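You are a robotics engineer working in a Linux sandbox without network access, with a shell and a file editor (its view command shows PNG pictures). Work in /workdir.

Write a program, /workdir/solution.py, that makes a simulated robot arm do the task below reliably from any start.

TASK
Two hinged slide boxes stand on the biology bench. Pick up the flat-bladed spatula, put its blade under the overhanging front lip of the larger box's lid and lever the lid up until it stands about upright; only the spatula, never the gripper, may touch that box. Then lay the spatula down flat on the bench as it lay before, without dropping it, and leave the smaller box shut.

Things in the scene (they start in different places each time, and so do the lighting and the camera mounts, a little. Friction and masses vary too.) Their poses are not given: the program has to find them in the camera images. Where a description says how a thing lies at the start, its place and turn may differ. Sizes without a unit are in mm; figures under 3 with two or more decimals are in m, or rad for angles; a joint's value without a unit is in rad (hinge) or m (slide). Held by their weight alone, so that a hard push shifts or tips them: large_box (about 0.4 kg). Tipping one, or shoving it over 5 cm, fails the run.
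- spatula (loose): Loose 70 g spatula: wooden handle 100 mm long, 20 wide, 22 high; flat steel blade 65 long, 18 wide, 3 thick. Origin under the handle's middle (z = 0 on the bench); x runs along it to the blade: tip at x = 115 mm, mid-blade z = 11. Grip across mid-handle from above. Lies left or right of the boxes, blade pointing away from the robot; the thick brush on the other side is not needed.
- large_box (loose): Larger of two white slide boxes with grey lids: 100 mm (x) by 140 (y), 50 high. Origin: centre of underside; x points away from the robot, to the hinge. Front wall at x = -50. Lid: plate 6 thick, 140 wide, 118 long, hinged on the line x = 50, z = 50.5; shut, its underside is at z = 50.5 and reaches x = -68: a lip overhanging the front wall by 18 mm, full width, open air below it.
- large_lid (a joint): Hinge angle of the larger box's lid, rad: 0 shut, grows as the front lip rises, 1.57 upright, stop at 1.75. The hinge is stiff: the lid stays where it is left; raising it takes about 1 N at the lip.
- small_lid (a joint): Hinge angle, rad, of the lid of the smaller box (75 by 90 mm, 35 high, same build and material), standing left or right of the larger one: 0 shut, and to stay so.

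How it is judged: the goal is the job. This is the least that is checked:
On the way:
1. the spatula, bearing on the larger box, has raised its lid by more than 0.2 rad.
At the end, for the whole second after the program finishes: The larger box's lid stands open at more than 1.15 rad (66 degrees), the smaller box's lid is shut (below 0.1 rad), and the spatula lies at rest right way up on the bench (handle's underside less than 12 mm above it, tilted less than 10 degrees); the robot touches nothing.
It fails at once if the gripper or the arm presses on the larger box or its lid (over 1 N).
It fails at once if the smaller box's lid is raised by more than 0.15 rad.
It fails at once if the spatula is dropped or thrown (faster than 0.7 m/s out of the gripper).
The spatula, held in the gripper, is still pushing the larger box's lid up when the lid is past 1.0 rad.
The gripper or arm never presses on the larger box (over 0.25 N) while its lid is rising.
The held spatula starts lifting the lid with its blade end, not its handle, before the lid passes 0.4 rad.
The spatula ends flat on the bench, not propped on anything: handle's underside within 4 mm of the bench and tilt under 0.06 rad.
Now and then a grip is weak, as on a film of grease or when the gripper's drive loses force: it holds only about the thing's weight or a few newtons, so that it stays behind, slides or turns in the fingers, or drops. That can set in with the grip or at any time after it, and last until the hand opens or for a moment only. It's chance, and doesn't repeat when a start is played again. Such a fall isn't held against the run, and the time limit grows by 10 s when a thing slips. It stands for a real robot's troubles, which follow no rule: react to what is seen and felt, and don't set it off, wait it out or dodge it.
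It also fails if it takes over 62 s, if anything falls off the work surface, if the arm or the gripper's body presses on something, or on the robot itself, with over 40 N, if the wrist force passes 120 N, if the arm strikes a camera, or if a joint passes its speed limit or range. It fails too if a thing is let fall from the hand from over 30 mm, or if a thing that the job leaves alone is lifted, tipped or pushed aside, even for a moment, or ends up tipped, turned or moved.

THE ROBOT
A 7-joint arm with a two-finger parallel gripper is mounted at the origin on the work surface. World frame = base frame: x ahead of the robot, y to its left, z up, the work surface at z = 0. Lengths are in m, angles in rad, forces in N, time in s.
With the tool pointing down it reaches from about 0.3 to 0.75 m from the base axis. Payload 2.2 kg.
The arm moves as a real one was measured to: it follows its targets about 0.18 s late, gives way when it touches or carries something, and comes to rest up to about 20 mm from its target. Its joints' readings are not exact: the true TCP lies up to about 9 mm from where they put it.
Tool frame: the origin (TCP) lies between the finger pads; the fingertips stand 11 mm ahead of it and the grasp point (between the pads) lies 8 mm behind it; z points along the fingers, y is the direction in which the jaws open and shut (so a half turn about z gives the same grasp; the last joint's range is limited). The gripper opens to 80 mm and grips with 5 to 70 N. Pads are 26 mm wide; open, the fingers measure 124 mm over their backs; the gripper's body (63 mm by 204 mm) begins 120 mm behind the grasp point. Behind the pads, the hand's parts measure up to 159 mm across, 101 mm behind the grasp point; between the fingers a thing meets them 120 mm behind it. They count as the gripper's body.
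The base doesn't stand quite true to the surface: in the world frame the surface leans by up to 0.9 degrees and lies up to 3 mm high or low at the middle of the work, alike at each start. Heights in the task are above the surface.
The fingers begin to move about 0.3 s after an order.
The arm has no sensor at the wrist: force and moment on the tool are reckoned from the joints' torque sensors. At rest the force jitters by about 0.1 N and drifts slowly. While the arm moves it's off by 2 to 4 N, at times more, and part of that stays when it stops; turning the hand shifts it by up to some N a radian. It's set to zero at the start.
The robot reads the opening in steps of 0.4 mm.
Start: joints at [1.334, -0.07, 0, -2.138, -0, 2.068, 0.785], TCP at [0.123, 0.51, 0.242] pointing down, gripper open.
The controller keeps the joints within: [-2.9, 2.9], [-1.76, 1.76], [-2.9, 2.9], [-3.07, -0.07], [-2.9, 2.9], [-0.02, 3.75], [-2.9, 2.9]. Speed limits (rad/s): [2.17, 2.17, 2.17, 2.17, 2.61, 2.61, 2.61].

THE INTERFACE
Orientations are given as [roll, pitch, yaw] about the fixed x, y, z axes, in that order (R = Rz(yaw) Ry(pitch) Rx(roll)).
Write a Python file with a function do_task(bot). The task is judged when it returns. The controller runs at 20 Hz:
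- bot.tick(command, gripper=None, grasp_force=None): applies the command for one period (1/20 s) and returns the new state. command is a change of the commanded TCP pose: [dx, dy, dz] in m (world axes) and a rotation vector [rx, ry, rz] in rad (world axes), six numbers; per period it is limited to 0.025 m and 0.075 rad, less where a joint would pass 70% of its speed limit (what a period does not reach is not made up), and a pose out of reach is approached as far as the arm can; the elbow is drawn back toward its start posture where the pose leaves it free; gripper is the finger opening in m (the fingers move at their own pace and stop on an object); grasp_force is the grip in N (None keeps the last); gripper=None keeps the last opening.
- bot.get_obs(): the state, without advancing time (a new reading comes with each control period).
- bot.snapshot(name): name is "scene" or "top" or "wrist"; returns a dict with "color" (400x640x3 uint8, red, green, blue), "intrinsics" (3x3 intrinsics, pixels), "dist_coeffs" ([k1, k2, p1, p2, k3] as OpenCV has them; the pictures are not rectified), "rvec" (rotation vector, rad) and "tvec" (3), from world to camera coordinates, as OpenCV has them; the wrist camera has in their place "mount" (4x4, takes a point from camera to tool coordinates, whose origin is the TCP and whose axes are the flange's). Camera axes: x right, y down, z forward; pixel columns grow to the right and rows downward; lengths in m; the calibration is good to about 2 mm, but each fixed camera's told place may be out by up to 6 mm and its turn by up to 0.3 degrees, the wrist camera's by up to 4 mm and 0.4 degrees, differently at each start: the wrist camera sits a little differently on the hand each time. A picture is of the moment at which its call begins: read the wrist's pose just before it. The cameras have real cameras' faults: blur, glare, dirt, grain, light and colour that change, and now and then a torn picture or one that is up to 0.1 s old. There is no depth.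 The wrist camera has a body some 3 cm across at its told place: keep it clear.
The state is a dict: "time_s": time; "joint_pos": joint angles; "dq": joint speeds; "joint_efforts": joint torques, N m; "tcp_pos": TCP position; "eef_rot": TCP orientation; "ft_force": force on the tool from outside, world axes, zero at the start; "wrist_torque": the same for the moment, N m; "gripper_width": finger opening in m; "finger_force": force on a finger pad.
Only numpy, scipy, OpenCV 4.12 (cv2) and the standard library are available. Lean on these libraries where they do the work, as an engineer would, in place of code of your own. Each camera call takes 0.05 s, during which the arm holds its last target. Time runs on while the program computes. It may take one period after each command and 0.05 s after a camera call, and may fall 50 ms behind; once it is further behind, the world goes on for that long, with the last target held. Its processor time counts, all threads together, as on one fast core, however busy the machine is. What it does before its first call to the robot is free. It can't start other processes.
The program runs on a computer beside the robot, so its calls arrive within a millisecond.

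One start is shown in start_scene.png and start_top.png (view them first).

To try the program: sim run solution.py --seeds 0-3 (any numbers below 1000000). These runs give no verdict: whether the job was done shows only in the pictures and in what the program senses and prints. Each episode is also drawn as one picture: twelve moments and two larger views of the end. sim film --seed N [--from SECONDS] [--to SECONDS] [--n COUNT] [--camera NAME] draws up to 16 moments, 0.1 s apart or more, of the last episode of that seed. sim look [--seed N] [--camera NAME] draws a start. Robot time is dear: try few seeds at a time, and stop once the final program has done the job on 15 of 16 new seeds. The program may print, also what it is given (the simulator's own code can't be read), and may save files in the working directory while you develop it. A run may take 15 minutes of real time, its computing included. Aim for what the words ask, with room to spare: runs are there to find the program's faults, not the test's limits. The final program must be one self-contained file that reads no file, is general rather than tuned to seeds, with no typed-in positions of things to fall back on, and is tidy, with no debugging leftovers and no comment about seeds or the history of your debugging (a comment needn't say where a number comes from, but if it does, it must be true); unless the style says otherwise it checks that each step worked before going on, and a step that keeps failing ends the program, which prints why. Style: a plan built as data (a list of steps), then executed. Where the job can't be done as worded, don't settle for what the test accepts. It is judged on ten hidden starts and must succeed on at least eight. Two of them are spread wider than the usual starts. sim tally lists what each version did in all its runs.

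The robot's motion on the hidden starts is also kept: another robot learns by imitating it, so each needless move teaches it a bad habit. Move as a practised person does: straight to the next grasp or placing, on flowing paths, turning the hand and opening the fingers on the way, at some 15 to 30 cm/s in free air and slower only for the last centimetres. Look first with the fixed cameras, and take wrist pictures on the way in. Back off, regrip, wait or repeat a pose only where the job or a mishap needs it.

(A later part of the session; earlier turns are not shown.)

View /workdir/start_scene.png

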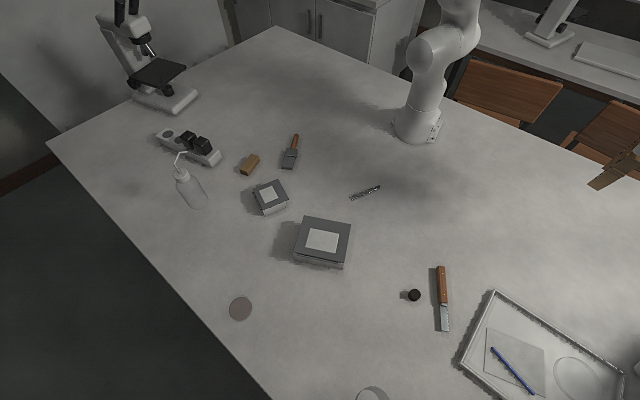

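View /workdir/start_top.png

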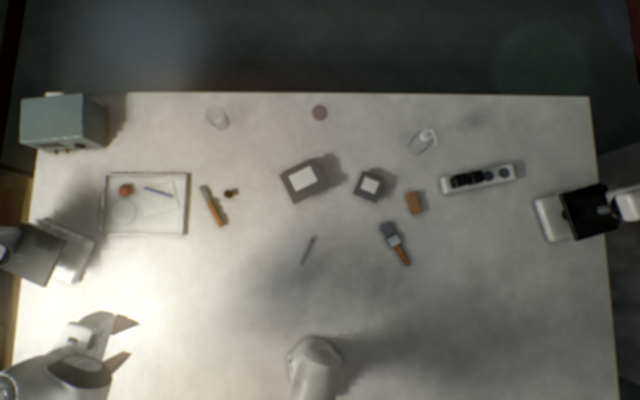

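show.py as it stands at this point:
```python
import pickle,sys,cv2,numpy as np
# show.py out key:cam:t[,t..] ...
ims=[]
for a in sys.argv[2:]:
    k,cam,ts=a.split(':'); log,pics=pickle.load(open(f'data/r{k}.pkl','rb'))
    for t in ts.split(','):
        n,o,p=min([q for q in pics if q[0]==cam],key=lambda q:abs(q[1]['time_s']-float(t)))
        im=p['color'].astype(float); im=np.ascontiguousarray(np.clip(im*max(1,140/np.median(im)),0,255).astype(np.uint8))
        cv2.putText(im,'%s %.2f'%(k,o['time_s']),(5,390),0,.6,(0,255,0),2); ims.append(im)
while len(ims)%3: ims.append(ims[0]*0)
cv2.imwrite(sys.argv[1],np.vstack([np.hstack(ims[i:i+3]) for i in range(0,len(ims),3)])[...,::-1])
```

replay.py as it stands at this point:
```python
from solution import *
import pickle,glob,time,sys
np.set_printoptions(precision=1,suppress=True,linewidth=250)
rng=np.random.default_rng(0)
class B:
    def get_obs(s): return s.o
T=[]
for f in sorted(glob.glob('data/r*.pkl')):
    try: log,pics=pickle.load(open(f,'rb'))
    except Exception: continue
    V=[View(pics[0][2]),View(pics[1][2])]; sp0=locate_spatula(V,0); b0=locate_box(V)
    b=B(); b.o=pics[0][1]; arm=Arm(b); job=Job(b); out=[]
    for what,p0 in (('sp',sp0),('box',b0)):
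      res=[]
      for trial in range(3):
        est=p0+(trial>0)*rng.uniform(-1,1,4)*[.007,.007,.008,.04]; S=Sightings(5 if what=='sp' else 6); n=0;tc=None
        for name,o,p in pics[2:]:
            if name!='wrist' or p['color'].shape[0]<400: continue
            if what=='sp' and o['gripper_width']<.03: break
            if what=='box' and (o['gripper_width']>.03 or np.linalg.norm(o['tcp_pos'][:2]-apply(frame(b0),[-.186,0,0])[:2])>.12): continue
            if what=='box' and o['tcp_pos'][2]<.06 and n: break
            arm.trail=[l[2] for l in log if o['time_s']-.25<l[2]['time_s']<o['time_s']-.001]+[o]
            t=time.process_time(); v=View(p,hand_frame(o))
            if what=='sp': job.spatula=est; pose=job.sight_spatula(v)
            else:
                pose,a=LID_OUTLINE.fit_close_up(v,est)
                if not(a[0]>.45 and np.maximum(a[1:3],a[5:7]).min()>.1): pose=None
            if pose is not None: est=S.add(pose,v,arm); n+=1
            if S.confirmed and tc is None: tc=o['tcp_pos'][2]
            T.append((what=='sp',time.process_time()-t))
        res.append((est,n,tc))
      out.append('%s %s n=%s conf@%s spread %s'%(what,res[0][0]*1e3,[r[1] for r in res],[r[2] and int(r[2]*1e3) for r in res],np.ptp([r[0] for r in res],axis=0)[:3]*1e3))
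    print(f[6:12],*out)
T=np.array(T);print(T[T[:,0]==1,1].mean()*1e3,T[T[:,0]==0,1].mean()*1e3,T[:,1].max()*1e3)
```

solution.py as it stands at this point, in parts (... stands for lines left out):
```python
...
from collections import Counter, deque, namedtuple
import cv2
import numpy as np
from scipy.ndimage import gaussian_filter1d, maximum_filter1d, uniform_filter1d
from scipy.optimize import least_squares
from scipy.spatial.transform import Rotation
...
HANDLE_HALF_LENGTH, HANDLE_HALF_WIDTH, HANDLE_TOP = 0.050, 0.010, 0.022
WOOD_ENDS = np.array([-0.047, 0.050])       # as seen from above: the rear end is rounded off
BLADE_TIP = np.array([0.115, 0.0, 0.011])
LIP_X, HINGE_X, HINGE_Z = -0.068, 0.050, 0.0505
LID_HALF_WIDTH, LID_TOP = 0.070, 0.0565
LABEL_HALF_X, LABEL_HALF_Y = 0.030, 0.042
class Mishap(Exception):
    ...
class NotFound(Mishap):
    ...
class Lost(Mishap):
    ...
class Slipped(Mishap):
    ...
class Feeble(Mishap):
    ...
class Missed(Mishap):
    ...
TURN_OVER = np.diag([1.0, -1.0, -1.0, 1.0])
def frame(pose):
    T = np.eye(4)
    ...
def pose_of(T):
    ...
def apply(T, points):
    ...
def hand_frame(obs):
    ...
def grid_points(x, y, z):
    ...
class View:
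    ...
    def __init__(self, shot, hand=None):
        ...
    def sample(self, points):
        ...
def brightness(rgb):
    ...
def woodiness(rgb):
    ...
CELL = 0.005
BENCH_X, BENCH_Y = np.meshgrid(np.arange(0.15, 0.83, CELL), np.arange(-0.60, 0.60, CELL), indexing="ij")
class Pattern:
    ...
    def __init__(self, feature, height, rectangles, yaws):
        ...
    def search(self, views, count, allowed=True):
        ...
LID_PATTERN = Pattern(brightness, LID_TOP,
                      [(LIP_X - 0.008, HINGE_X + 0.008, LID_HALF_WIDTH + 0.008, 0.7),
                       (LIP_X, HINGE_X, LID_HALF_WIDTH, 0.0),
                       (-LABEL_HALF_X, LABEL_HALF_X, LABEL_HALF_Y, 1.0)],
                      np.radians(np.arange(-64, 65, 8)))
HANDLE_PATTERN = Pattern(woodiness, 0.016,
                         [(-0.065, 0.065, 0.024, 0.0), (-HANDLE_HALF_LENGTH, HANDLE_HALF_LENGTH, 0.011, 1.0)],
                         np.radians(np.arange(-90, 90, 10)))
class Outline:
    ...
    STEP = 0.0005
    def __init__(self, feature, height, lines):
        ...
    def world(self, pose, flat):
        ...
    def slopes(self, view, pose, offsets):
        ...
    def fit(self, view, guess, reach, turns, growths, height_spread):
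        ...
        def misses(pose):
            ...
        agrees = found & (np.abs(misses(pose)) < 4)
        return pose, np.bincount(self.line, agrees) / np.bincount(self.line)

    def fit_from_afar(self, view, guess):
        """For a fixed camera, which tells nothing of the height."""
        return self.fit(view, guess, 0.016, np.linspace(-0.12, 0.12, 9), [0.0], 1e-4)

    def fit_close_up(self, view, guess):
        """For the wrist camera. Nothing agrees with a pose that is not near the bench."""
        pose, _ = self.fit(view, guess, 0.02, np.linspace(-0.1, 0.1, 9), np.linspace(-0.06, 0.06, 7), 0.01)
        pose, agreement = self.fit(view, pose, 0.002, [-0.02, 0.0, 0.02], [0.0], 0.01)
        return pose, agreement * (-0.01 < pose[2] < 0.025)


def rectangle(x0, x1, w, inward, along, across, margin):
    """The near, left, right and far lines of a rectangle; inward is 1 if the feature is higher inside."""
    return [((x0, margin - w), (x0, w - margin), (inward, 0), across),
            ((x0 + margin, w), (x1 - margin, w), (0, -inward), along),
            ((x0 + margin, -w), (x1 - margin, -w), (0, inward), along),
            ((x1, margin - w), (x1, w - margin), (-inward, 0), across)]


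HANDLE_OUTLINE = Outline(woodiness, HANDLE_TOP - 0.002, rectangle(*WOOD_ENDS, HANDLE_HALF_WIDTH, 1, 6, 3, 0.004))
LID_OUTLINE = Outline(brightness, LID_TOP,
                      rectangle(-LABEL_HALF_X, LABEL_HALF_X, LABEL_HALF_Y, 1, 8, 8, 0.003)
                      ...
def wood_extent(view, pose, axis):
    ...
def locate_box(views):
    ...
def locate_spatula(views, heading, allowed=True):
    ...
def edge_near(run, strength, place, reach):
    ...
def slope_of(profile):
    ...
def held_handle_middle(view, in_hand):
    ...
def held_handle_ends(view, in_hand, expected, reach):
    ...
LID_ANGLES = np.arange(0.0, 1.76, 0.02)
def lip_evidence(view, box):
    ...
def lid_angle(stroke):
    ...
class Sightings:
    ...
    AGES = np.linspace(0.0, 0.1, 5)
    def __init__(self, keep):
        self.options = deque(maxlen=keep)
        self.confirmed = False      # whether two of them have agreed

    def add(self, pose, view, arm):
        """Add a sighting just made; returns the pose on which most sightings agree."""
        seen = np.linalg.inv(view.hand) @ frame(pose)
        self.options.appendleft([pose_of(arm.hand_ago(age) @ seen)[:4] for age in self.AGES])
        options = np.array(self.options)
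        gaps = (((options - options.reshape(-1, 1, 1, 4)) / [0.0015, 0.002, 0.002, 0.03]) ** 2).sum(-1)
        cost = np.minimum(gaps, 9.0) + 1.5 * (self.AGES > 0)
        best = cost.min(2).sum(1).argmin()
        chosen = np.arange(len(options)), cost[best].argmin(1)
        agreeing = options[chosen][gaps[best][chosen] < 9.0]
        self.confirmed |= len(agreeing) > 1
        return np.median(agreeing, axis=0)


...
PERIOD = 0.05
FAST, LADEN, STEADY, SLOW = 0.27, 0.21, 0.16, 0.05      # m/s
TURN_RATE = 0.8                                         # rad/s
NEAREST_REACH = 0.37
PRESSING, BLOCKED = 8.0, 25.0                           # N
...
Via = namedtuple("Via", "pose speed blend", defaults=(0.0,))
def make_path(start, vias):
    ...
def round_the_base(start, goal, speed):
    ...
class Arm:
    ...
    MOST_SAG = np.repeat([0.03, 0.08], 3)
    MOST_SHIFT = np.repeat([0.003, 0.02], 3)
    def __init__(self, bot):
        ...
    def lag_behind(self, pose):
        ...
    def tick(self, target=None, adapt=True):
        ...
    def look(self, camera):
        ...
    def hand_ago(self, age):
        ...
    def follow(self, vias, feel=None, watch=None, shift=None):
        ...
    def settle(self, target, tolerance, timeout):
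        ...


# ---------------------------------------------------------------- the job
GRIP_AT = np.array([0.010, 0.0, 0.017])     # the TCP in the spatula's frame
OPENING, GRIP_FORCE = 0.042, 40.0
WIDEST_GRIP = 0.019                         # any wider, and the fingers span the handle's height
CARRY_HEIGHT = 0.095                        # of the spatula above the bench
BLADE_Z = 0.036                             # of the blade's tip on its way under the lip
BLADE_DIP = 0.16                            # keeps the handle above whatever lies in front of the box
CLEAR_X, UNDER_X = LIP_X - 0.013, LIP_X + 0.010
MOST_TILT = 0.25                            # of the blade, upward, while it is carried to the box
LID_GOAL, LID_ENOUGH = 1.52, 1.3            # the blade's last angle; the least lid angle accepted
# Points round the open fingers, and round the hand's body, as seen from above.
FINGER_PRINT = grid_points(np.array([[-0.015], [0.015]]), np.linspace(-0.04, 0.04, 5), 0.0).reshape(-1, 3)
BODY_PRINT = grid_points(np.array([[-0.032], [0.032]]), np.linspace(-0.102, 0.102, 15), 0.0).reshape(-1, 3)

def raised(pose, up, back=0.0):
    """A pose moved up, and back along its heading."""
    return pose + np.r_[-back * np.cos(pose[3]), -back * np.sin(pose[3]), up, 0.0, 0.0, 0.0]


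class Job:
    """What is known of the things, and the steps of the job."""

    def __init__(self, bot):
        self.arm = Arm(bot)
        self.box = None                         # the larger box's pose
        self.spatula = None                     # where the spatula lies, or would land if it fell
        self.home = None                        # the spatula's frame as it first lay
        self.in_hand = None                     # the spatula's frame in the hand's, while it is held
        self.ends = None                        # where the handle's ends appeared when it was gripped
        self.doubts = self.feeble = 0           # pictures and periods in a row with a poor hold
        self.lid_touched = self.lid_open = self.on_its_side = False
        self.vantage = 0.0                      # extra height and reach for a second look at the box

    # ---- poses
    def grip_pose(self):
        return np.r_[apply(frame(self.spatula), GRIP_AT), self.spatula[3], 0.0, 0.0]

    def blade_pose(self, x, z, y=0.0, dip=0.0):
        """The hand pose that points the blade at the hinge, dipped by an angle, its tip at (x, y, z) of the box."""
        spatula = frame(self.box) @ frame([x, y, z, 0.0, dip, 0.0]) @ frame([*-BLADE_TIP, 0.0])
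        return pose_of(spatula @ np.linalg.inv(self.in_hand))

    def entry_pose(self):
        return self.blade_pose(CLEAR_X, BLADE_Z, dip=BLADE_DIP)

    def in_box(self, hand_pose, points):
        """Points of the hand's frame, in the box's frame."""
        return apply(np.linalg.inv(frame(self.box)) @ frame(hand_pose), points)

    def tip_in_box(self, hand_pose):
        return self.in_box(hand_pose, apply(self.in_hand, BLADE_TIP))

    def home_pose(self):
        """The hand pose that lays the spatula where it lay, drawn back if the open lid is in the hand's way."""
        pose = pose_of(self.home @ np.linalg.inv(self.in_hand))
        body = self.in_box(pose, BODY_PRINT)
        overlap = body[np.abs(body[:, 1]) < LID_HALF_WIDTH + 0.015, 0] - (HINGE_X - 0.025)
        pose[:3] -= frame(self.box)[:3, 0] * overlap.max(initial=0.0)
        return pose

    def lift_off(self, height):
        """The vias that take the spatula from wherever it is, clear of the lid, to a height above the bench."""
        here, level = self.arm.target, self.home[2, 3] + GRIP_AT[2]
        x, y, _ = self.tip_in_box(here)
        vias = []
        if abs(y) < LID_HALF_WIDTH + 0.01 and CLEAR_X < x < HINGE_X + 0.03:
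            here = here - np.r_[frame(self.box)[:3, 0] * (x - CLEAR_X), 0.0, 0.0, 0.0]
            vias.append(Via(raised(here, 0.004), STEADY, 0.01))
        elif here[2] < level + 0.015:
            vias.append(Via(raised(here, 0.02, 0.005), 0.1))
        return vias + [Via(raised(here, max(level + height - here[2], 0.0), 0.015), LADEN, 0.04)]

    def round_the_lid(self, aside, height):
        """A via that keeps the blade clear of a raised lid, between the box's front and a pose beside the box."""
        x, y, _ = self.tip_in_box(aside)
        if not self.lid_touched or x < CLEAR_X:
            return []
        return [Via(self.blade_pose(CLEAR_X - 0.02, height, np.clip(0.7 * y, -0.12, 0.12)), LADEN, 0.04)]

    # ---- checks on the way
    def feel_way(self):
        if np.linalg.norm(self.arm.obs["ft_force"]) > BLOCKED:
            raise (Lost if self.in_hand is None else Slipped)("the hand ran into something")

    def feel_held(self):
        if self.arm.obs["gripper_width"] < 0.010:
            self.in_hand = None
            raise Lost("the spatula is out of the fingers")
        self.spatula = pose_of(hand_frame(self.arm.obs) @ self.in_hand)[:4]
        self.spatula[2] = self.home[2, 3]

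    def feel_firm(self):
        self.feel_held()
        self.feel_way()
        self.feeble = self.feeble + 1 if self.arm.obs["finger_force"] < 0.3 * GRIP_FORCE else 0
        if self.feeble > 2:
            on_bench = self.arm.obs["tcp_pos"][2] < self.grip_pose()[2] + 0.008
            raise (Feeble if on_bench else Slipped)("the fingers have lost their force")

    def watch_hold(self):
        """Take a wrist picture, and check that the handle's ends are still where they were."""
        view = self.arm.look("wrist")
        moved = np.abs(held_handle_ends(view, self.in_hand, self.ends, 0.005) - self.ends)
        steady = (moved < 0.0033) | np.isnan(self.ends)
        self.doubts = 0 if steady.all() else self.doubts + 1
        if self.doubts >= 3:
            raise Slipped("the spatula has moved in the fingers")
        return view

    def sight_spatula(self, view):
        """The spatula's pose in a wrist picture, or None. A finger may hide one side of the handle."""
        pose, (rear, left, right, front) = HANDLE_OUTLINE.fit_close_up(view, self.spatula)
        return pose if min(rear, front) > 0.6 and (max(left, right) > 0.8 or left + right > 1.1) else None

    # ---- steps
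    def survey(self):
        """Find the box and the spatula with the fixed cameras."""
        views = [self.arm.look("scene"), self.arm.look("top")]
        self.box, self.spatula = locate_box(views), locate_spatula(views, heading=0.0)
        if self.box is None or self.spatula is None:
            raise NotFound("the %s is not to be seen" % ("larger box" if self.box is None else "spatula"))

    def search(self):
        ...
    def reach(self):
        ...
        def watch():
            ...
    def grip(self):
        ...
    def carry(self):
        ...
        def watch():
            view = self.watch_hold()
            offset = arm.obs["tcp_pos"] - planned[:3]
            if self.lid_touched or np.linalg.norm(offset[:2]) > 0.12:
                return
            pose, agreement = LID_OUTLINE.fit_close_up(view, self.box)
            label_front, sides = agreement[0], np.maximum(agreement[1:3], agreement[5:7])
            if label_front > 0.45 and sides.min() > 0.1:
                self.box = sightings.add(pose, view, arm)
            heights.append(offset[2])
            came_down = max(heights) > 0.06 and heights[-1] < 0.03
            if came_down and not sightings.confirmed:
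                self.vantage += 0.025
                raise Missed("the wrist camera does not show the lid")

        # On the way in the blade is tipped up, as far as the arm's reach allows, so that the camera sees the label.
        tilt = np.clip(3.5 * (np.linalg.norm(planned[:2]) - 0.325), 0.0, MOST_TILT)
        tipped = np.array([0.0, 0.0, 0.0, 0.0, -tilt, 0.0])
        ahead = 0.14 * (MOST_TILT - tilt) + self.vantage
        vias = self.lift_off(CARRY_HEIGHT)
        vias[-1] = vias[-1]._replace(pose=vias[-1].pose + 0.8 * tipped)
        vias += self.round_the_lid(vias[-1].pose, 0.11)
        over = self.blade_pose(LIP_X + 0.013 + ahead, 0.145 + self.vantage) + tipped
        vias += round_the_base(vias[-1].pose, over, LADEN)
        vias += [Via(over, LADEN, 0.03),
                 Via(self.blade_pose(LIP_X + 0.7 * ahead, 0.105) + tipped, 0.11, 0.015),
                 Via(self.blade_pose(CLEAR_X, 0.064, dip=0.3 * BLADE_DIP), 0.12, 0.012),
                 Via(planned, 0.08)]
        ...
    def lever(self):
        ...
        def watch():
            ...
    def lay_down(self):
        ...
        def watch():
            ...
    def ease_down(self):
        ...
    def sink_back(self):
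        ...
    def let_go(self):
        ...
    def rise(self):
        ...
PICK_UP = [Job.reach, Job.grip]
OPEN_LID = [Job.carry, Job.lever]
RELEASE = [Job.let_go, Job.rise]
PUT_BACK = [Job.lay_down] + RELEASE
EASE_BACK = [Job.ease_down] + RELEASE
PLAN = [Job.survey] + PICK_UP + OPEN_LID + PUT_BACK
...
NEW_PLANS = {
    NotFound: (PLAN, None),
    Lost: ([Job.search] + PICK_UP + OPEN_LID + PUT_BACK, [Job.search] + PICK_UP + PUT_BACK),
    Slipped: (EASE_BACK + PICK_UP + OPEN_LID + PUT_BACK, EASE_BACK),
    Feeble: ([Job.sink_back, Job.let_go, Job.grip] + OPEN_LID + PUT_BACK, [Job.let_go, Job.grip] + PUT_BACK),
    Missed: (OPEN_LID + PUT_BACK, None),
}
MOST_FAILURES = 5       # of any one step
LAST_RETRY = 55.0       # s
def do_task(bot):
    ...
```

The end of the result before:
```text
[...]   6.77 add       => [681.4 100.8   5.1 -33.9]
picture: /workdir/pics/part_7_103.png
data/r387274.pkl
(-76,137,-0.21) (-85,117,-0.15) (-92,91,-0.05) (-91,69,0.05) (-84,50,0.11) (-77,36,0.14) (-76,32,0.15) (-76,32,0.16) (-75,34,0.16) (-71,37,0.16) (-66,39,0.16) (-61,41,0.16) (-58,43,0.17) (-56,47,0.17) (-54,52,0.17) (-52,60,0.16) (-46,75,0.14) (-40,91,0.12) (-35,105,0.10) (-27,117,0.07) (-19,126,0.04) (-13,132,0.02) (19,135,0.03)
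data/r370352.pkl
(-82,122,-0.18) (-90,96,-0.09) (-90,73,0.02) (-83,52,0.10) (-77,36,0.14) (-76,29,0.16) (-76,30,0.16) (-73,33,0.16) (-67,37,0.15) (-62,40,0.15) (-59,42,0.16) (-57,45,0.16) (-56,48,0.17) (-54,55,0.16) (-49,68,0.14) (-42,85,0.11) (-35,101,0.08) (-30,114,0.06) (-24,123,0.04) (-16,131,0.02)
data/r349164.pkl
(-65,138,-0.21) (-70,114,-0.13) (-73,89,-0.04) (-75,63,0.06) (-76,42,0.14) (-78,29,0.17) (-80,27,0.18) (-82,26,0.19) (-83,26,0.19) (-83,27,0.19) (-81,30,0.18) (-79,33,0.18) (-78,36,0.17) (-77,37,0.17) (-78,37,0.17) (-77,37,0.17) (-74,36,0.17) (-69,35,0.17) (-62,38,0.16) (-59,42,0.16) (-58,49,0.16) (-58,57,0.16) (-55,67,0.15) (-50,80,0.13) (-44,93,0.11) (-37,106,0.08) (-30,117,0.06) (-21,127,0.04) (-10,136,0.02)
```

```bash
cd /workdir; head -24 data/l370352.txt | cut -c1-140; python3 - <<'E'
import pickle,numpy as np
np.set_printoptions(precision=4,suppress=True,linewidth=220)
log,p=pickle.load(open('data/r370352.pkl','rb'))
for c,g,o in log:
    if 4<o['time_s']<5.5: print('%.2f'%o['time_s'],o['tcp_pos'],g[2][:4],o['ft_force'].round(1),round(o['finger_force'],1))
E
python3 show.py pics/a.png 370352:wrist:3.6,3.75,3.9,4.05,4.2,4.35
```

View /workdir/pics/a.png

```text
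  0.00 locate_box [ 0.58  -0.054  0.    -0.287]
  0.00 locate_spatula [ 0.454 -0.292 -0.    -0.102]
  3.45 fit_close_up [ 451.  -300.3   11.4  -56.7] [1. 1. 1. 1.] hand [ 449. -230.  171.]
  3.45 add       => [ 451.  -300.3   11.4  -56.7]
  3.60 fit_close_up [ 450.2 -301.5    3.   -51.3] [0.7 0.8 1.  1. ] hand [ 456. -261.  159.]
  3.60 add       => [ 447.9 -281.5   12.6  -24. ]
  3.75 fit_close_up [ 459.5 -301.7   -0.8  -48.7] [0.  1.  0.8 1. ] hand [ 459. -281.  145.]
  3.90 fit_close_up [ 458.7 -301.2   -7.8  -50.3] [0.3 1.  1.  1. ] hand [ 461. -290.  126.]
  4.05 fit_close_up [ 445.9 -300.4   -5.4  -49.4] [0. 1. 1. 0.] hand [ 464. -289.  106.]
  4.20 fit_close_up [ 449.7 -300.5   -1.4  -38.1] [0. 1. 1. 1.] hand [ 466. -285.   84.]
  4.35 fit_close_up [ 462.9 -300.8   27.7   -5.4] [0. 0. 0. 0.] hand [ 464. -283.   63.]
  4.50 fit_close_up [ 462.2 -301.1   23.8  -11.3] [1. 1. 1. 1.] hand [ 461. -284.   48.]
  4.50 add       => [ 447.9 -281.5   12.6  -24. ]
  5.35 settle [-5.5  3.8 -9.9  8.7 15.1 -8.9]
  6.60 settle [-1.4 -1.4  2.5 -1.9 10.9 -7.2]
  6.60 locate_spatula [ 0.454 -0.304  0.    -0.04 ]
  6.75 fit_close_up [ 454.9 -303.4   10.3  -41.4] [1. 1. 1. 1.] hand [ 427. -278.  171.]
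  6.75 add       => [ 454.9 -303.4   10.3  -41.4]
  6.90 fit_close_up [ 455.  -303.4   11.   -38.3] [1. 1. 1. 1.] hand [ 427. -277.  169.]
  6.90 add       => [ 454.9 -303.4   10.6  -39.9]
  7.05 fit_close_up [ 455.1 -303.4   11.   -42. ] [1. 1. 1. 1.] hand [ 429. -280.  165.]
  7.05 add       => [ 455.  -303.4   11.   -41.4]
  7.20 fit_close_up [ 455.4 -303.5   11.4  -46.7] [1. 1. 1. 1.] hand [ 440. -291.  151.]
  7.20 add       => [ 455.  -303.4   11.   -41.7]
4.05 [ 0.464  -0.2892  0.1061] [ 0.4582 -0.2836  0.0734 -0.0279] [ 2.3 -0.   0. ] 0.0
4.15 [ 0.4659 -0.2864  0.0917] [ 0.4581 -0.2829  0.063  -0.0265] [ 3.6 -0.6  1.4] 0.0
4.20 [ 0.4658 -0.2852  0.0842] [ 0.4581 -0.2825  0.0552 -0.0256] [ 3.5 -1.   0.6] 0.0
4.30 [ 0.4649 -0.2836  0.0695] [ 0.458  -0.2822  0.0495 -0.0251] [3.6 0.5 1.1] 0.0
4.35 [ 0.4638 -0.2833  0.0628] [ 0.458  -0.2821  0.0455 -0.0247] [3.1 0.1 0.7] 0.0
4.45 [ 0.4617 -0.2834  0.052 ] [ 0.458  -0.282   0.0417 -0.0244] [ 3.5 -0.3 -1. ] 0.0
4.50 [ 0.4607 -0.2836  0.0481] [ 0.4579 -0.2819  0.038  -0.0243] [ 2.7 -0.3 -0.6] 0.0
4.60 [ 0.4597 -0.2838  0.0427] [ 0.4579 -0.2818  0.0345 -0.0242] [ 3.8 -0.5  0. ] 0.0
4.65 [ 0.4594 -0.2839  0.0408] [ 0.4579 -0.2818  0.0319 -0.0241] [ 4.2 -0.8  0.6] 0.0
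4.70 [ 0.4596 -0.284   0.0396] [ 0.4579 -0.2818  0.0302 -0.0241] [1.6 0.7 8.1] 4.1
4.75 [ 0.4601 -0.2843  0.0394] [ 0.4579 -0.2818  0.0297 -0.024 ] [ 1.1  0.5 10. ] 4.4
4.80 [ 0.4606 -0.2847  0.0393] [ 0.4579 -0.2818  0.0296 -0.024 ] [ 0.9  1.2 10.4] 4.8
4.85 [ 0.461  -0.285   0.0393] [ 0.4579 -0.2817  0.0296 -0.024 ] [ 0.2  1.2 10.8] 5.1
4.90 [ 0.4613 -0.2852  0.0393] [ 0.4579 -0.2817  0.0296 -0.024 ] [ 0.7  1.1 10.4] 4.9
4.95 [ 0.4616 -0.2853  0.0394] [ 0.4579 -0.2817  0.0296 -0.024 ] [ 0.4  1.1 10.1] 4.9
5.00 [ 0.4618 -0.2854  0.0394] [ 0.4579 -0.2817  0.0296 -0.024 ] [ 0.2  1.1 10.3] 5.0
5.05 [ 0.462  -0.2855  0.0394] [ 0.4579 -0.2817  0.0296 -0.024 ] [ 0.3  0.5 10.4] 5.0
5.10 [ 0.4623 -0.2855  0.0394] [ 0.4579 -0.2817  0.0296 -0.024 ] [-0.   0.2 10.5] 4.9
5.15 [ 0.4625 -0.2856  0.0395] [ 0.4579 -0.2817  0.0296 -0.024 ] [ 0.4 -0.2 10.6] 4.9
5.20 [ 0.4628 -0.2856  0.0395] [ 0.4579 -0.2817  0.0296 -0.024 ] [ 0.5 -0.7 10.7] 5.0
5.25 [ 0.463  -0.2856  0.0395] [ 0.4579 -0.2817  0.0296 -0.024 ] [ 0.6 -0.8 10.9] 5.0
5.30 [ 0.4633 -0.2856  0.0395] [ 0.4579 -0.2817  0.0296 -0.024 ] [ 0.5 -1.1 11. ] 5.0
5.35 [ 0.4634 -0.2856  0.0395] [ 0.4579 -0.2817  0.0296 -0.024 ] [ 0.5 -1.3 11.2] 5.0
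5.40 [ 0.4635 -0.2856  0.0396] [ 0.4579 -0.2817  0.0301 -0.024 ] [ 0.5 -1.3 11.4] 5.0
5.45 [ 0.4636 -0.2856  0.0396] [ 0.4579 -0.2817  0.0317 -0.024 ] [ 0.5 -1.4 11.1] 4.9
```

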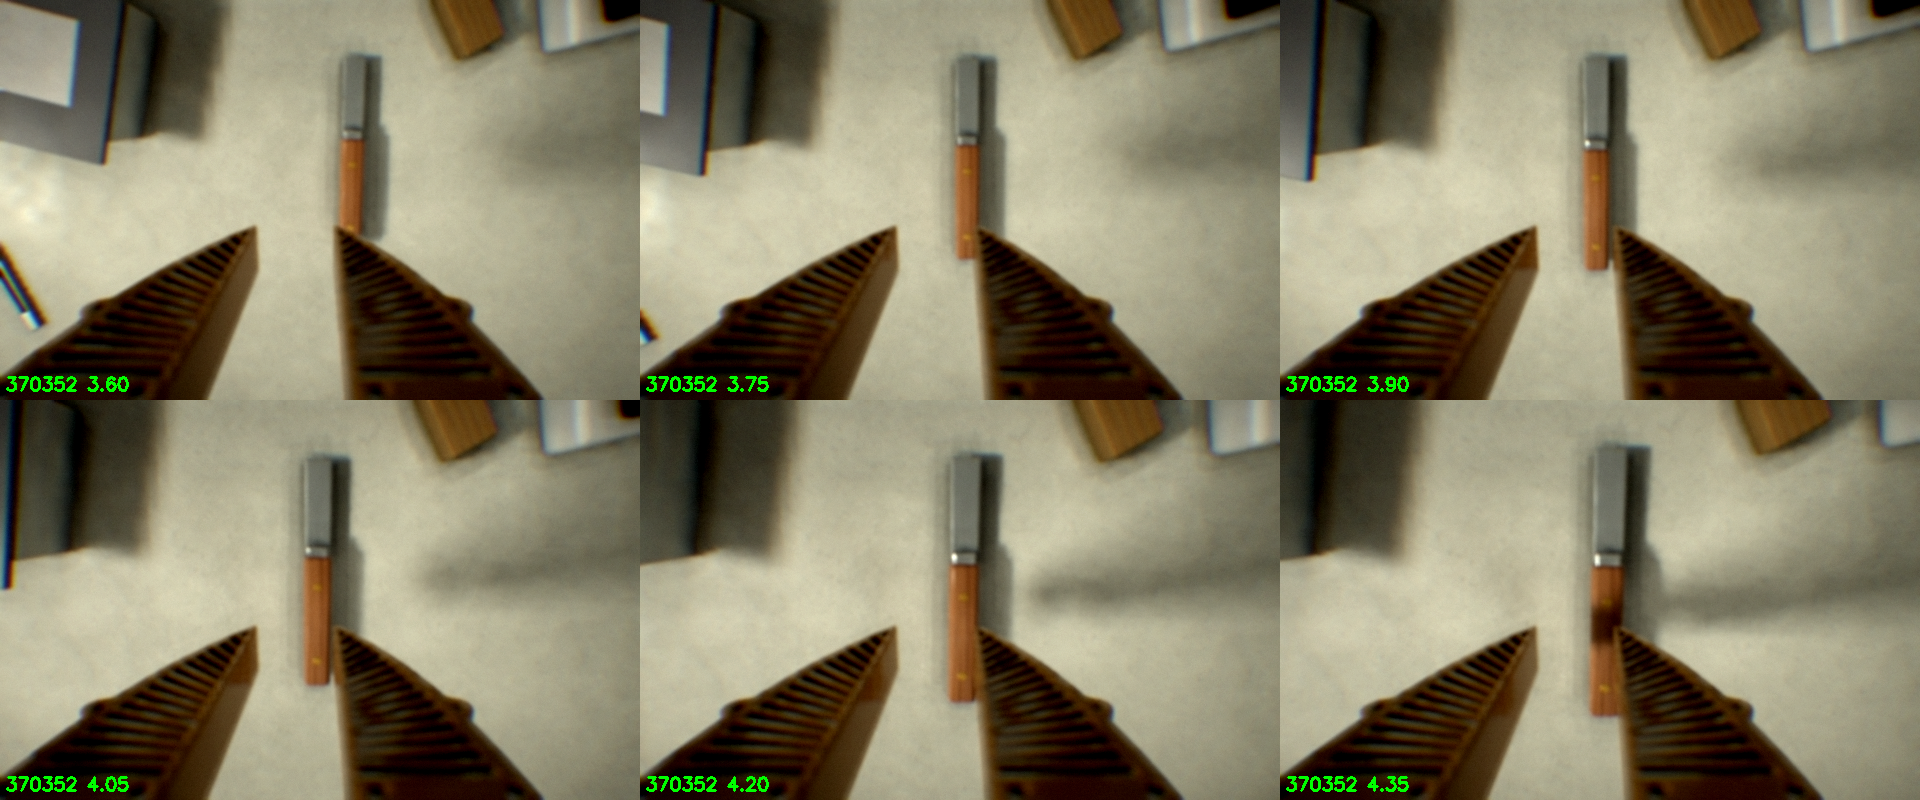

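```bash
cd /workdir; python3 - <<'E'
s=open('solution.py').read()
def rep(a,b,n=1):
    global s
    assert s.count(a)==n,(a,s.count(a))
    s=s.replace(a,b)
def between(a,b,new):
    global s
    assert s.count(a)==1 and s.count(b)==1,(a,b)
    s=s[:s.index(a)]+new+s[s.index(b):]
between("        gaps = (((options","        return np.median(agreeing",'''        # Each sighting in turn is taken to be fresh, and the others are given the ages that fit it best.
        gaps = (((options - options[:, None, :1]) / [0.002, 0.002, 0.0025, 0.03]) ** 2).sum(-1)
        cost = np.minimum(gaps + 2.0 * (self.AGES > 0), 9.0)
        best = cost.min(2).sum(1).argmin()
        chosen = np.arange(len(options)), cost[best].argmin(1)
        agreeing = options[chosen][cost[best][chosen] < 9.0]
        self.confirmed = len(agreeing) > 1
''')
rep("options[:, None, :1]","options[:, None, None, 0]")
rep("# whether two of them have agreed","# whether at least two of them agree")
between("        pose, _ = self.fit(view, guess, 0.02,","        return pose, agreement * (",'''        pose, _ = self.fit(view, guess, 0.024, np.linspace(-0.1, 0.1, 9), [0.0], 1e-4)
        pose, _ = self.fit(view, pose, 0.028, np.linspace(-0.04, 0.04, 5), np.linspace(-0.06, 0.06, 7), 0.01)
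        pose, agreement = self.fit(view, pose, 0.002, [0.0], [0.0], 0.01)
''')
rep("self.ends, 0.005) - self.ends)","self.ends, 0.0065) - self.ends)")
rep("(moved < 0.0033)","(moved < 0.0045)")
rep('''                 Via(self.blade_pose(CLEAR_X, 0.064, dip=0.3 * BLADE_DIP), 0.12, 0.012),
                 Via(planned, 0.08)]''','''                 Via(self.blade_pose(CLEAR_X, 0.072, dip=0.8 * BLADE_DIP), 0.12, 0.01),
                 Via(planned, SLOW)]''')
rep("self.blade_pose(CLEAR_X, BLADE_Z, dip=BLADE_DIP)","self.blade_pose(CLEAR_X, BLADE_Z + 0.003, dip=BLADE_DIP)")
rep("LIP_X - 0.013, LIP_X + 0.010","LIP_X - 0.015, LIP_X + 0.010")
rep("BLADE_Z = 0.036 ","BLADE_Z = 0.035 ")
rep("heights[-1] < 0.03","heights[-1] < 0.025")
open('solution.py','w').write(s)
E
sed -i 's/\[.007,.007,.008,.04\]/[.012,.012,.008,.05]/; s/if what==.sp. and o\[.gripper_width.\]<.03: break/if what=="sp" and (o["gripper_width"]<.03 or o["tcp_pos"][2]<.05): break/' replay.py; python3 replay.py | cut -c1-200
```

```text
328509 sp [ 439.1  273.7    9.  -253.1] n=[7, 7, 7] conf@[144, 144, 144] spread [0. 0. 0.] box [667.7 125.6   7.8  24. ] n=[2, 2, 2] conf@[131, 131, 131] spread [0. 0. 0.]
330907 sp [ 490.8  265.4    5.5 -203.1] n=[8, 8, 8] conf@[157, 157, 157] spread [0. 0. 0.] box [ 616.7 -157.2    8.7 -179.7] n=[6, 6, 6] conf@[145, 145, 145] spread [0. 0. 0.]
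347645 sp [ 407.9 -182.1    8.9 -628.6] n=[8, 8, 8] conf@[159, 159, 159] spread [0. 0. 0.] box [664.6 -11.2   8.9 -75.6] n=[5, 5, 5] conf@[147, 147, 147] spread [0. 0. 0.]
349008 sp [ 517.3 -295.1    7.8 -333.7] n=[7, 7, 7] conf@[149, 149, 149] spread [0. 0. 0.] box [ 578.7  -54.     6.8 -178.7] n=[5, 5, 5] conf@[142, 142, 142] spread [0. 0. 0.]
349164 sp [ 428.1  414.3    4.6 -154.7] n=[6, 6, 6] conf@[151, 151, 151] spread [0. 0. 0.] box [ 610.7 -282.6   -5.   177.1] n=[11, 10, 10] conf@[150, 150, 150] spread [ 5.1 15.9  9.3]
356413 sp [ 439.6 -359.7   11.9  321.2] n=[8, 8, 8] conf@[138, 138, 138] spread [0. 0. 0.] box [ 578.3  209.6    8.6 -104.2] n=[6, 6, 6] conf@[153, 153, 153] spread [0. 0. 0.]
357672 sp [318.2 377.1   4.  209.9] n=[8, 8, 8] conf@[176, 176, 176] spread [0. 0. 0.] box [652.5  91.7   7.2   2.9] n=[3, 3, 3] conf@[141, 141, 141] spread [0. 0. 0.]
360466 sp [434.6 234.    7.  -27.9] n=[5, 5, 5] conf@[138, 138, 138] spread [0. 0. 0.] box [ 619.2 -164.8    7.6 -191.3] n=[5, 5, 5] conf@[144, 144, 144] spread [0. 0. 0.]
361851 sp [ 297.2 -386.7    5.4 -242.3] n=[6, 6, 6] conf@[119, 119, 140] spread [0. 0. 0.] box [ 609.1   -0.4    3.6 -658.4] n=[5, 5, 5] conf@[150, 150, 150] spread [0. 0. 0.]
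362545 sp [ 324.3 -338.    12.1  -15.7] n=[6, 6, 7] conf@[129, 129, 149] spread [0.  0.1 0. ] box [ 670.2 -159.    10.9 -443.7] n=[4, 4, 4] conf@[144, 144, 144] spread [0. 0. 0.]
370352 sp [ 451.1 -300.6    9.8  -43. ] n=[6, 6, 6] conf@[144, 144, 144] spread [0. 0. 0.] box [ 577.6  -55.9    9.7 -287.6] n=[9, 9, 9] conf@[144, 144, 144] spread [0. 0. 0.]
374091 sp [ 556.2  309.8    8.8 -436.7] n=[5, 5, 5] conf@[143, 143, 143] spread [0. 0. 0.] box [ 538.1 -109.5    9.    87.6] n=[7, 7, 6] conf@[146, 146, 146] spread [38.8  4.8  0.9]
374932 sp [428.6 361.4   2.6  38.9] n=[7, 7, 7] conf@[160, 160, 160] spread [0. 0. 0.] box [ 579.  -116.7    7.1 -378.8] n=[4, 4, 4] conf@[147, 147, 147] spread [0. 0. 0.]
374995 sp [ 506.5 -382.2   10.3 -139.1] n=[8, 8, 8] conf@[143, 143, 143] spread [0. 0. 0.] box [614.2 -33.5   6.7 367.5] n=[7, 7, 7] conf@[141, 141, 141] spread [0. 0. 0.]
375361 sp [344.6 359.3   6.9 262.8] n=[6, 6, 6] conf@[134, 134, 134] spread [0. 0. 0.] box [563.1 -81.8  10.2 -69.1] n=[3, 3, 3] conf@[145, 145, 145] spread [0. 0. 0.]
377242 sp [ 505.2  379.     3.6 -139.6] n=[8, 8, 8] conf@[158, 158, 158] spread [0. 0. 0.] box [ 608.6 -202.8    6.   262.6] n=[6, 6, 6] conf@[149, 149, 149] spread [0. 0. 0.]
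382235 sp [ 418.2 -221.8    8.   168.1] n=[7, 7, 7] conf@[150, 150, 150] spread [0. 0. 0.] box [ 620.3  110.5    3.9 -390.4] n=[5, 5, 5] conf@[151, 151, 151] spread [0. 0. 0.]
382786 sp [ 516.9 -213.3    5.    96.1] n=[8, 7, 7] conf@[153, 138, 138] spread [0. 0. 0.] box [ 625.6   94.7    2.8 -198.3] n=[5, 5, 5] conf@[145, 145, 145] spread [0. 0. 0.]
387274 sp [ 489.2  211.     0.2 -701.1] n=[5, 5, 5] conf@[168, 168, 168] spread [0.  0.  0.1] box [681.4 100.8   5.1 -33.9] n=[5, 5, 5] conf@[138, 138, 138] spread [0. 0. 0.]
395984 sp [507.  287.6   6.8 123.7] n=[8, 8, 8] conf@[160, 160, 160] spread [0. 0. 0.] box [ 650.6 -133.4    5.2 -301.7] n=[9, 9, 9] conf@[144, 144, 144] spread [0. 0. 0.]
401113 sp [ 475.6  251.5    7.1 -518.7] n=[9, 9, 9] conf@[164, 164, 164] spread [0. 0. 0.] box [588.2 -69.6   9.4 267.2] n=[6, 5, 6] conf@[139, 146, 146] spread [35.6 11.4  1.2]
12.527561012903293 24.643700179166665 29.77307099999993
```

```bash
cd /workdir; python3 - <<'E'
s=open('solution.py').read()
def rep(a,b,n=1):
    global s
    assert s.count(a)==n,(a,s.count(a))
    s=s.replace(a,b)
def between(a,b,new):
    global s
    assert s.count(a)==1 and s.count(b)==1,(a,b)
    s=s[:s.index(a)]+new+s[s.index(b):]
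between("    def fit_close_up","def rectangle(",'''    def fit_close_up(self, view, guess, reach):
        """For the wrist camera. Nothing agrees with a pose that is out of reach of the guess, or off the bench."""
        pose, _ = self.fit(view, guess, reach, np.linspace(-0.1, 0.1, 9), [0.0], 1e-4)
        pose, _ = self.fit(view, pose, reach, np.linspace(-0.04, 0.04, 5), np.linspace(-0.06, 0.06, 7), 0.01)
        pose, agreement = self.fit(view, pose, 0.002, [0.0], [0.0], 0.01)
        return pose, agreement * (np.linalg.norm(pose[:2] - guess[:2]) < 1.2 * reach and -0.01 < pose[2] < 0.025)


''')
rep("HANDLE_OUTLINE.fit_close_up(view, self.spatula)","HANDLE_OUTLINE.fit_close_up(view, self.spatula, 0.026)")
between("            pose, agreement = LID_OUTLINE.fit_close_up","                self.box = sightings",'''            pose = self.sight_box(view)
            if pose is not None:
''')
rep('''    # ---- steps
''','''    def sight_box(self, view):
        """The box's pose in a wrist picture that shows the label's front and both its sides, or None."""
        pose, (front, left, right, *_) = LID_OUTLINE.fit_close_up(view, self.surveyed_box, 0.02)
        return pose if front > 0.45 and min(left, right) > 0.1 else None

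    # ---- steps
''')
rep("        self.box = None                         # the larger box's pose\n","        self.box = self.surveyed_box = None     # the larger box's pose; the same by the fixed cameras alone\n")
rep('''"larger box" if self.box is None else "spatula"))
''','''"larger box" if self.box is None else "spatula"))
        self.surveyed_box = self.box
''')
open('solution.py','w').write(s)
s=open('replay.py').read()
s=s.replace('''                pose,a=LID_OUTLINE.fit_close_up(v,est)
                if not(a[0]>.45 and np.maximum(a[1:3],a[5:7]).min()>.1): pose=None''','''                pose=job.sight_box(v)''').replace("n=0;tc=None","n=0;tc=None;job.surveyed_box=est").replace("[.012,.012,.008,.05]","[.009,.009,.005,.04]").replace("res[0][0]*1e3,","(res[0][0]-p0)*1e3,")
open('replay.py','w').write(s)
E
python3 replay.py | cut -c1-200
```

```text
328509 sp [  9.5  -2.5   9.  -14. ] n=[7, 7, 7] conf@[144, 144, 144] spread [0. 0. 0.] box [ 6.6 -6.7  7.8 -8.8] n=[2, 2, 2] conf@[131, 131, 131] spread [0. 0. 0.]
330907 sp [ 1.5 -6.3  5.5 -3.3] n=[8, 8, 8] conf@[157, 157, 157] spread [0. 0. 0.] box [ -1.1 -10.1   8.7  -0.4] n=[5, 5, 5] conf@[145, 145, 145] spread [0. 0. 0.]
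347645 sp [ 0.5 -4.6  8.9 16.7] n=[8, 8, 8] conf@[159, 159, 159] spread [0. 0. 0.] box [ 0.6 -3.5  8.9  1.3] n=[3, 3, 3] conf@[143, 143, 143] spread [0. 0. 0.]
349008 sp [-0.5 -9.6  7.8 21.2] n=[7, 7, 7] conf@[149, 149, 149] spread [0. 0. 0.] box [ 1.2 -3.9  6.4 -6.3] n=[4, 4, 4] conf@[143, 143, 143] spread [0. 0. 0.]
349164 sp [  2.9  -0.2   4.6 -12. ] n=[6, 6, 6] conf@[151, 151, 151] spread [0. 0. 0.] box [ -0.5 -11.4   4.3   5.5] n=[7, 6, 7] conf@[150, 150, 150] spread [0.2 0.1 1. ]
356413 sp [  1.5  -7.   11.9 -55.3] n=[8, 8, 8] conf@[138, 138, 138] spread [0. 0. 0.] box [ 3.4  3.   7.9 19.7] n=[5, 5, 5] conf@[148, 148, 148] spread [0. 0. 0.]
357672 sp [ -0.5   6.7   4.  -21.2] n=[8, 8, 8] conf@[176, 176, 176] spread [0. 0. 0.] box [-1.2  0.4  7.2 -9.6] n=[3, 3, 3] conf@[141, 141, 141] spread [0. 0. 0.]
360466 sp [ 4.8  3.2  7.  -6.1] n=[5, 5, 5] conf@[138, 138, 138] spread [0. 0. 0.] box [ 0.8  0.5  7.6 -3. ] n=[5, 5, 5] conf@[144, 144, 144] spread [0. 0. 0.]
361851 sp [-0.7 -7.   5.4 56.8] n=[6, 6, 7] conf@[119, 119, 140] spread [0. 0. 0.] box [  3.8  -0.1   3.6 -10.6] n=[5, 5, 5] conf@[150, 150, 150] spread [0. 0. 0.]
362545 sp [ -2.9 -14.7  12.1 -78.8] n=[6, 6, 6] conf@[129, 129, 129] spread [0. 0. 0.] box [-1.2 -7.2 10.4  2.3] n=[4, 4, 4] conf@[144, 144, 144] spread [0.3 0.1 0. ]
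370352 sp [-3.  -8.6  9.8 58.8] n=[6, 6, 6] conf@[144, 144, 144] spread [0. 0. 0.] box [-2.1 -1.5 10.  -0.8] n=[8, 6, 6] conf@[144, 144, 144] spread [0.2 0.2 0.3]
374091 sp [  4.5   0.5   8.8 -16.9] n=[5, 5, 5] conf@[143, 143, 143] spread [0. 0. 0.] box [-0.8 -6.9  7.9 -2.6] n=[4, 4, 4] conf@[146, 146, 146] spread [0.1 0.2 0.9]
374932 sp [7.3 1.9 2.6 7. ] n=[7, 7, 7] conf@[160, 160, 160] spread [0. 0. 0.] box [ 4.5 -3.   7.  -1. ] n=[4, 4, 4] conf@[147, 147, 147] spread [0. 0. 0.]
374995 sp [ -1.4 -14.5  10.3 -34.1] n=[8, 8, 8] conf@[143, 143, 143] spread [0. 0. 0.] box [ 2.1 -4.9  6.4 38.5] n=[5, 5, 5] conf@[141, 141, 141] spread [0. 0. 0.]
375361 sp [ 3.9  4.6  6.9 -5. ] n=[6, 6, 6] conf@[134, 134, 134] spread [0. 0. 0.] box [-0.3 -3.4 11.5 10. ] n=[3, 3, 4] conf@[145, 145, 145] spread [0.  0.1 1.1]
377242 sp [  7.5  -4.2   3.6 -14.1] n=[8, 8, 8] conf@[158, 158, 158] spread [0. 0. 0.] box [  0.3 -11.9   6.  -13.1] n=[5, 5, 5] conf@[149, 149, 149] spread [0. 0. 0.]
382235 sp [ -1.1  -9.3   8.  -14.1] n=[7, 7, 7] conf@[150, 150, 150] spread [0. 0. 0.] box [-1.8 -4.1  3.9 -1.4] n=[5, 5, 5] conf@[151, 151, 151] spread [0.  0.  0.1]
382786 sp [-0.8 -8.4  5.  51. ] n=[8, 7, 7] conf@[153, 138, 138] spread [0. 0. 0.] box [ 1.5 -0.8  2.9 -0. ] n=[5, 5, 5] conf@[145, 145, 145] spread [0. 0. 0.]
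387274 sp [ 3.7  2.1  0.2 -8.6] n=[5, 5, 5] conf@[168, 168, 168] spread [0. 0. 0.] box [ 3.2  1.4  5.9 -0.4] n=[3, 3, 3] conf@[138, 138, 138] spread [0. 0. 0.]
395984 sp [ 10.1   2.1   6.8 -12. ] n=[8, 8, 8] conf@[160, 160, 160] spread [0. 0. 0.] box [ 5.6 -4.7  5.5 -6.2] n=[4, 4, 4] conf@[146, 146, 146] spread [0.1 0.  0.2]
401113 sp [  5.8  -2.2   7.1 -13.3] n=[9, 9, 9] conf@[164, 164, 164] spread [0. 0. 0.] box [ 3.3 -7.4  9.  -5.8] n=[3, 2, 2] conf@[146, 139, 139] spread [0.1 0.2 0.8]
12.890819989247213 22.517963770833354 42.56691400000001
```

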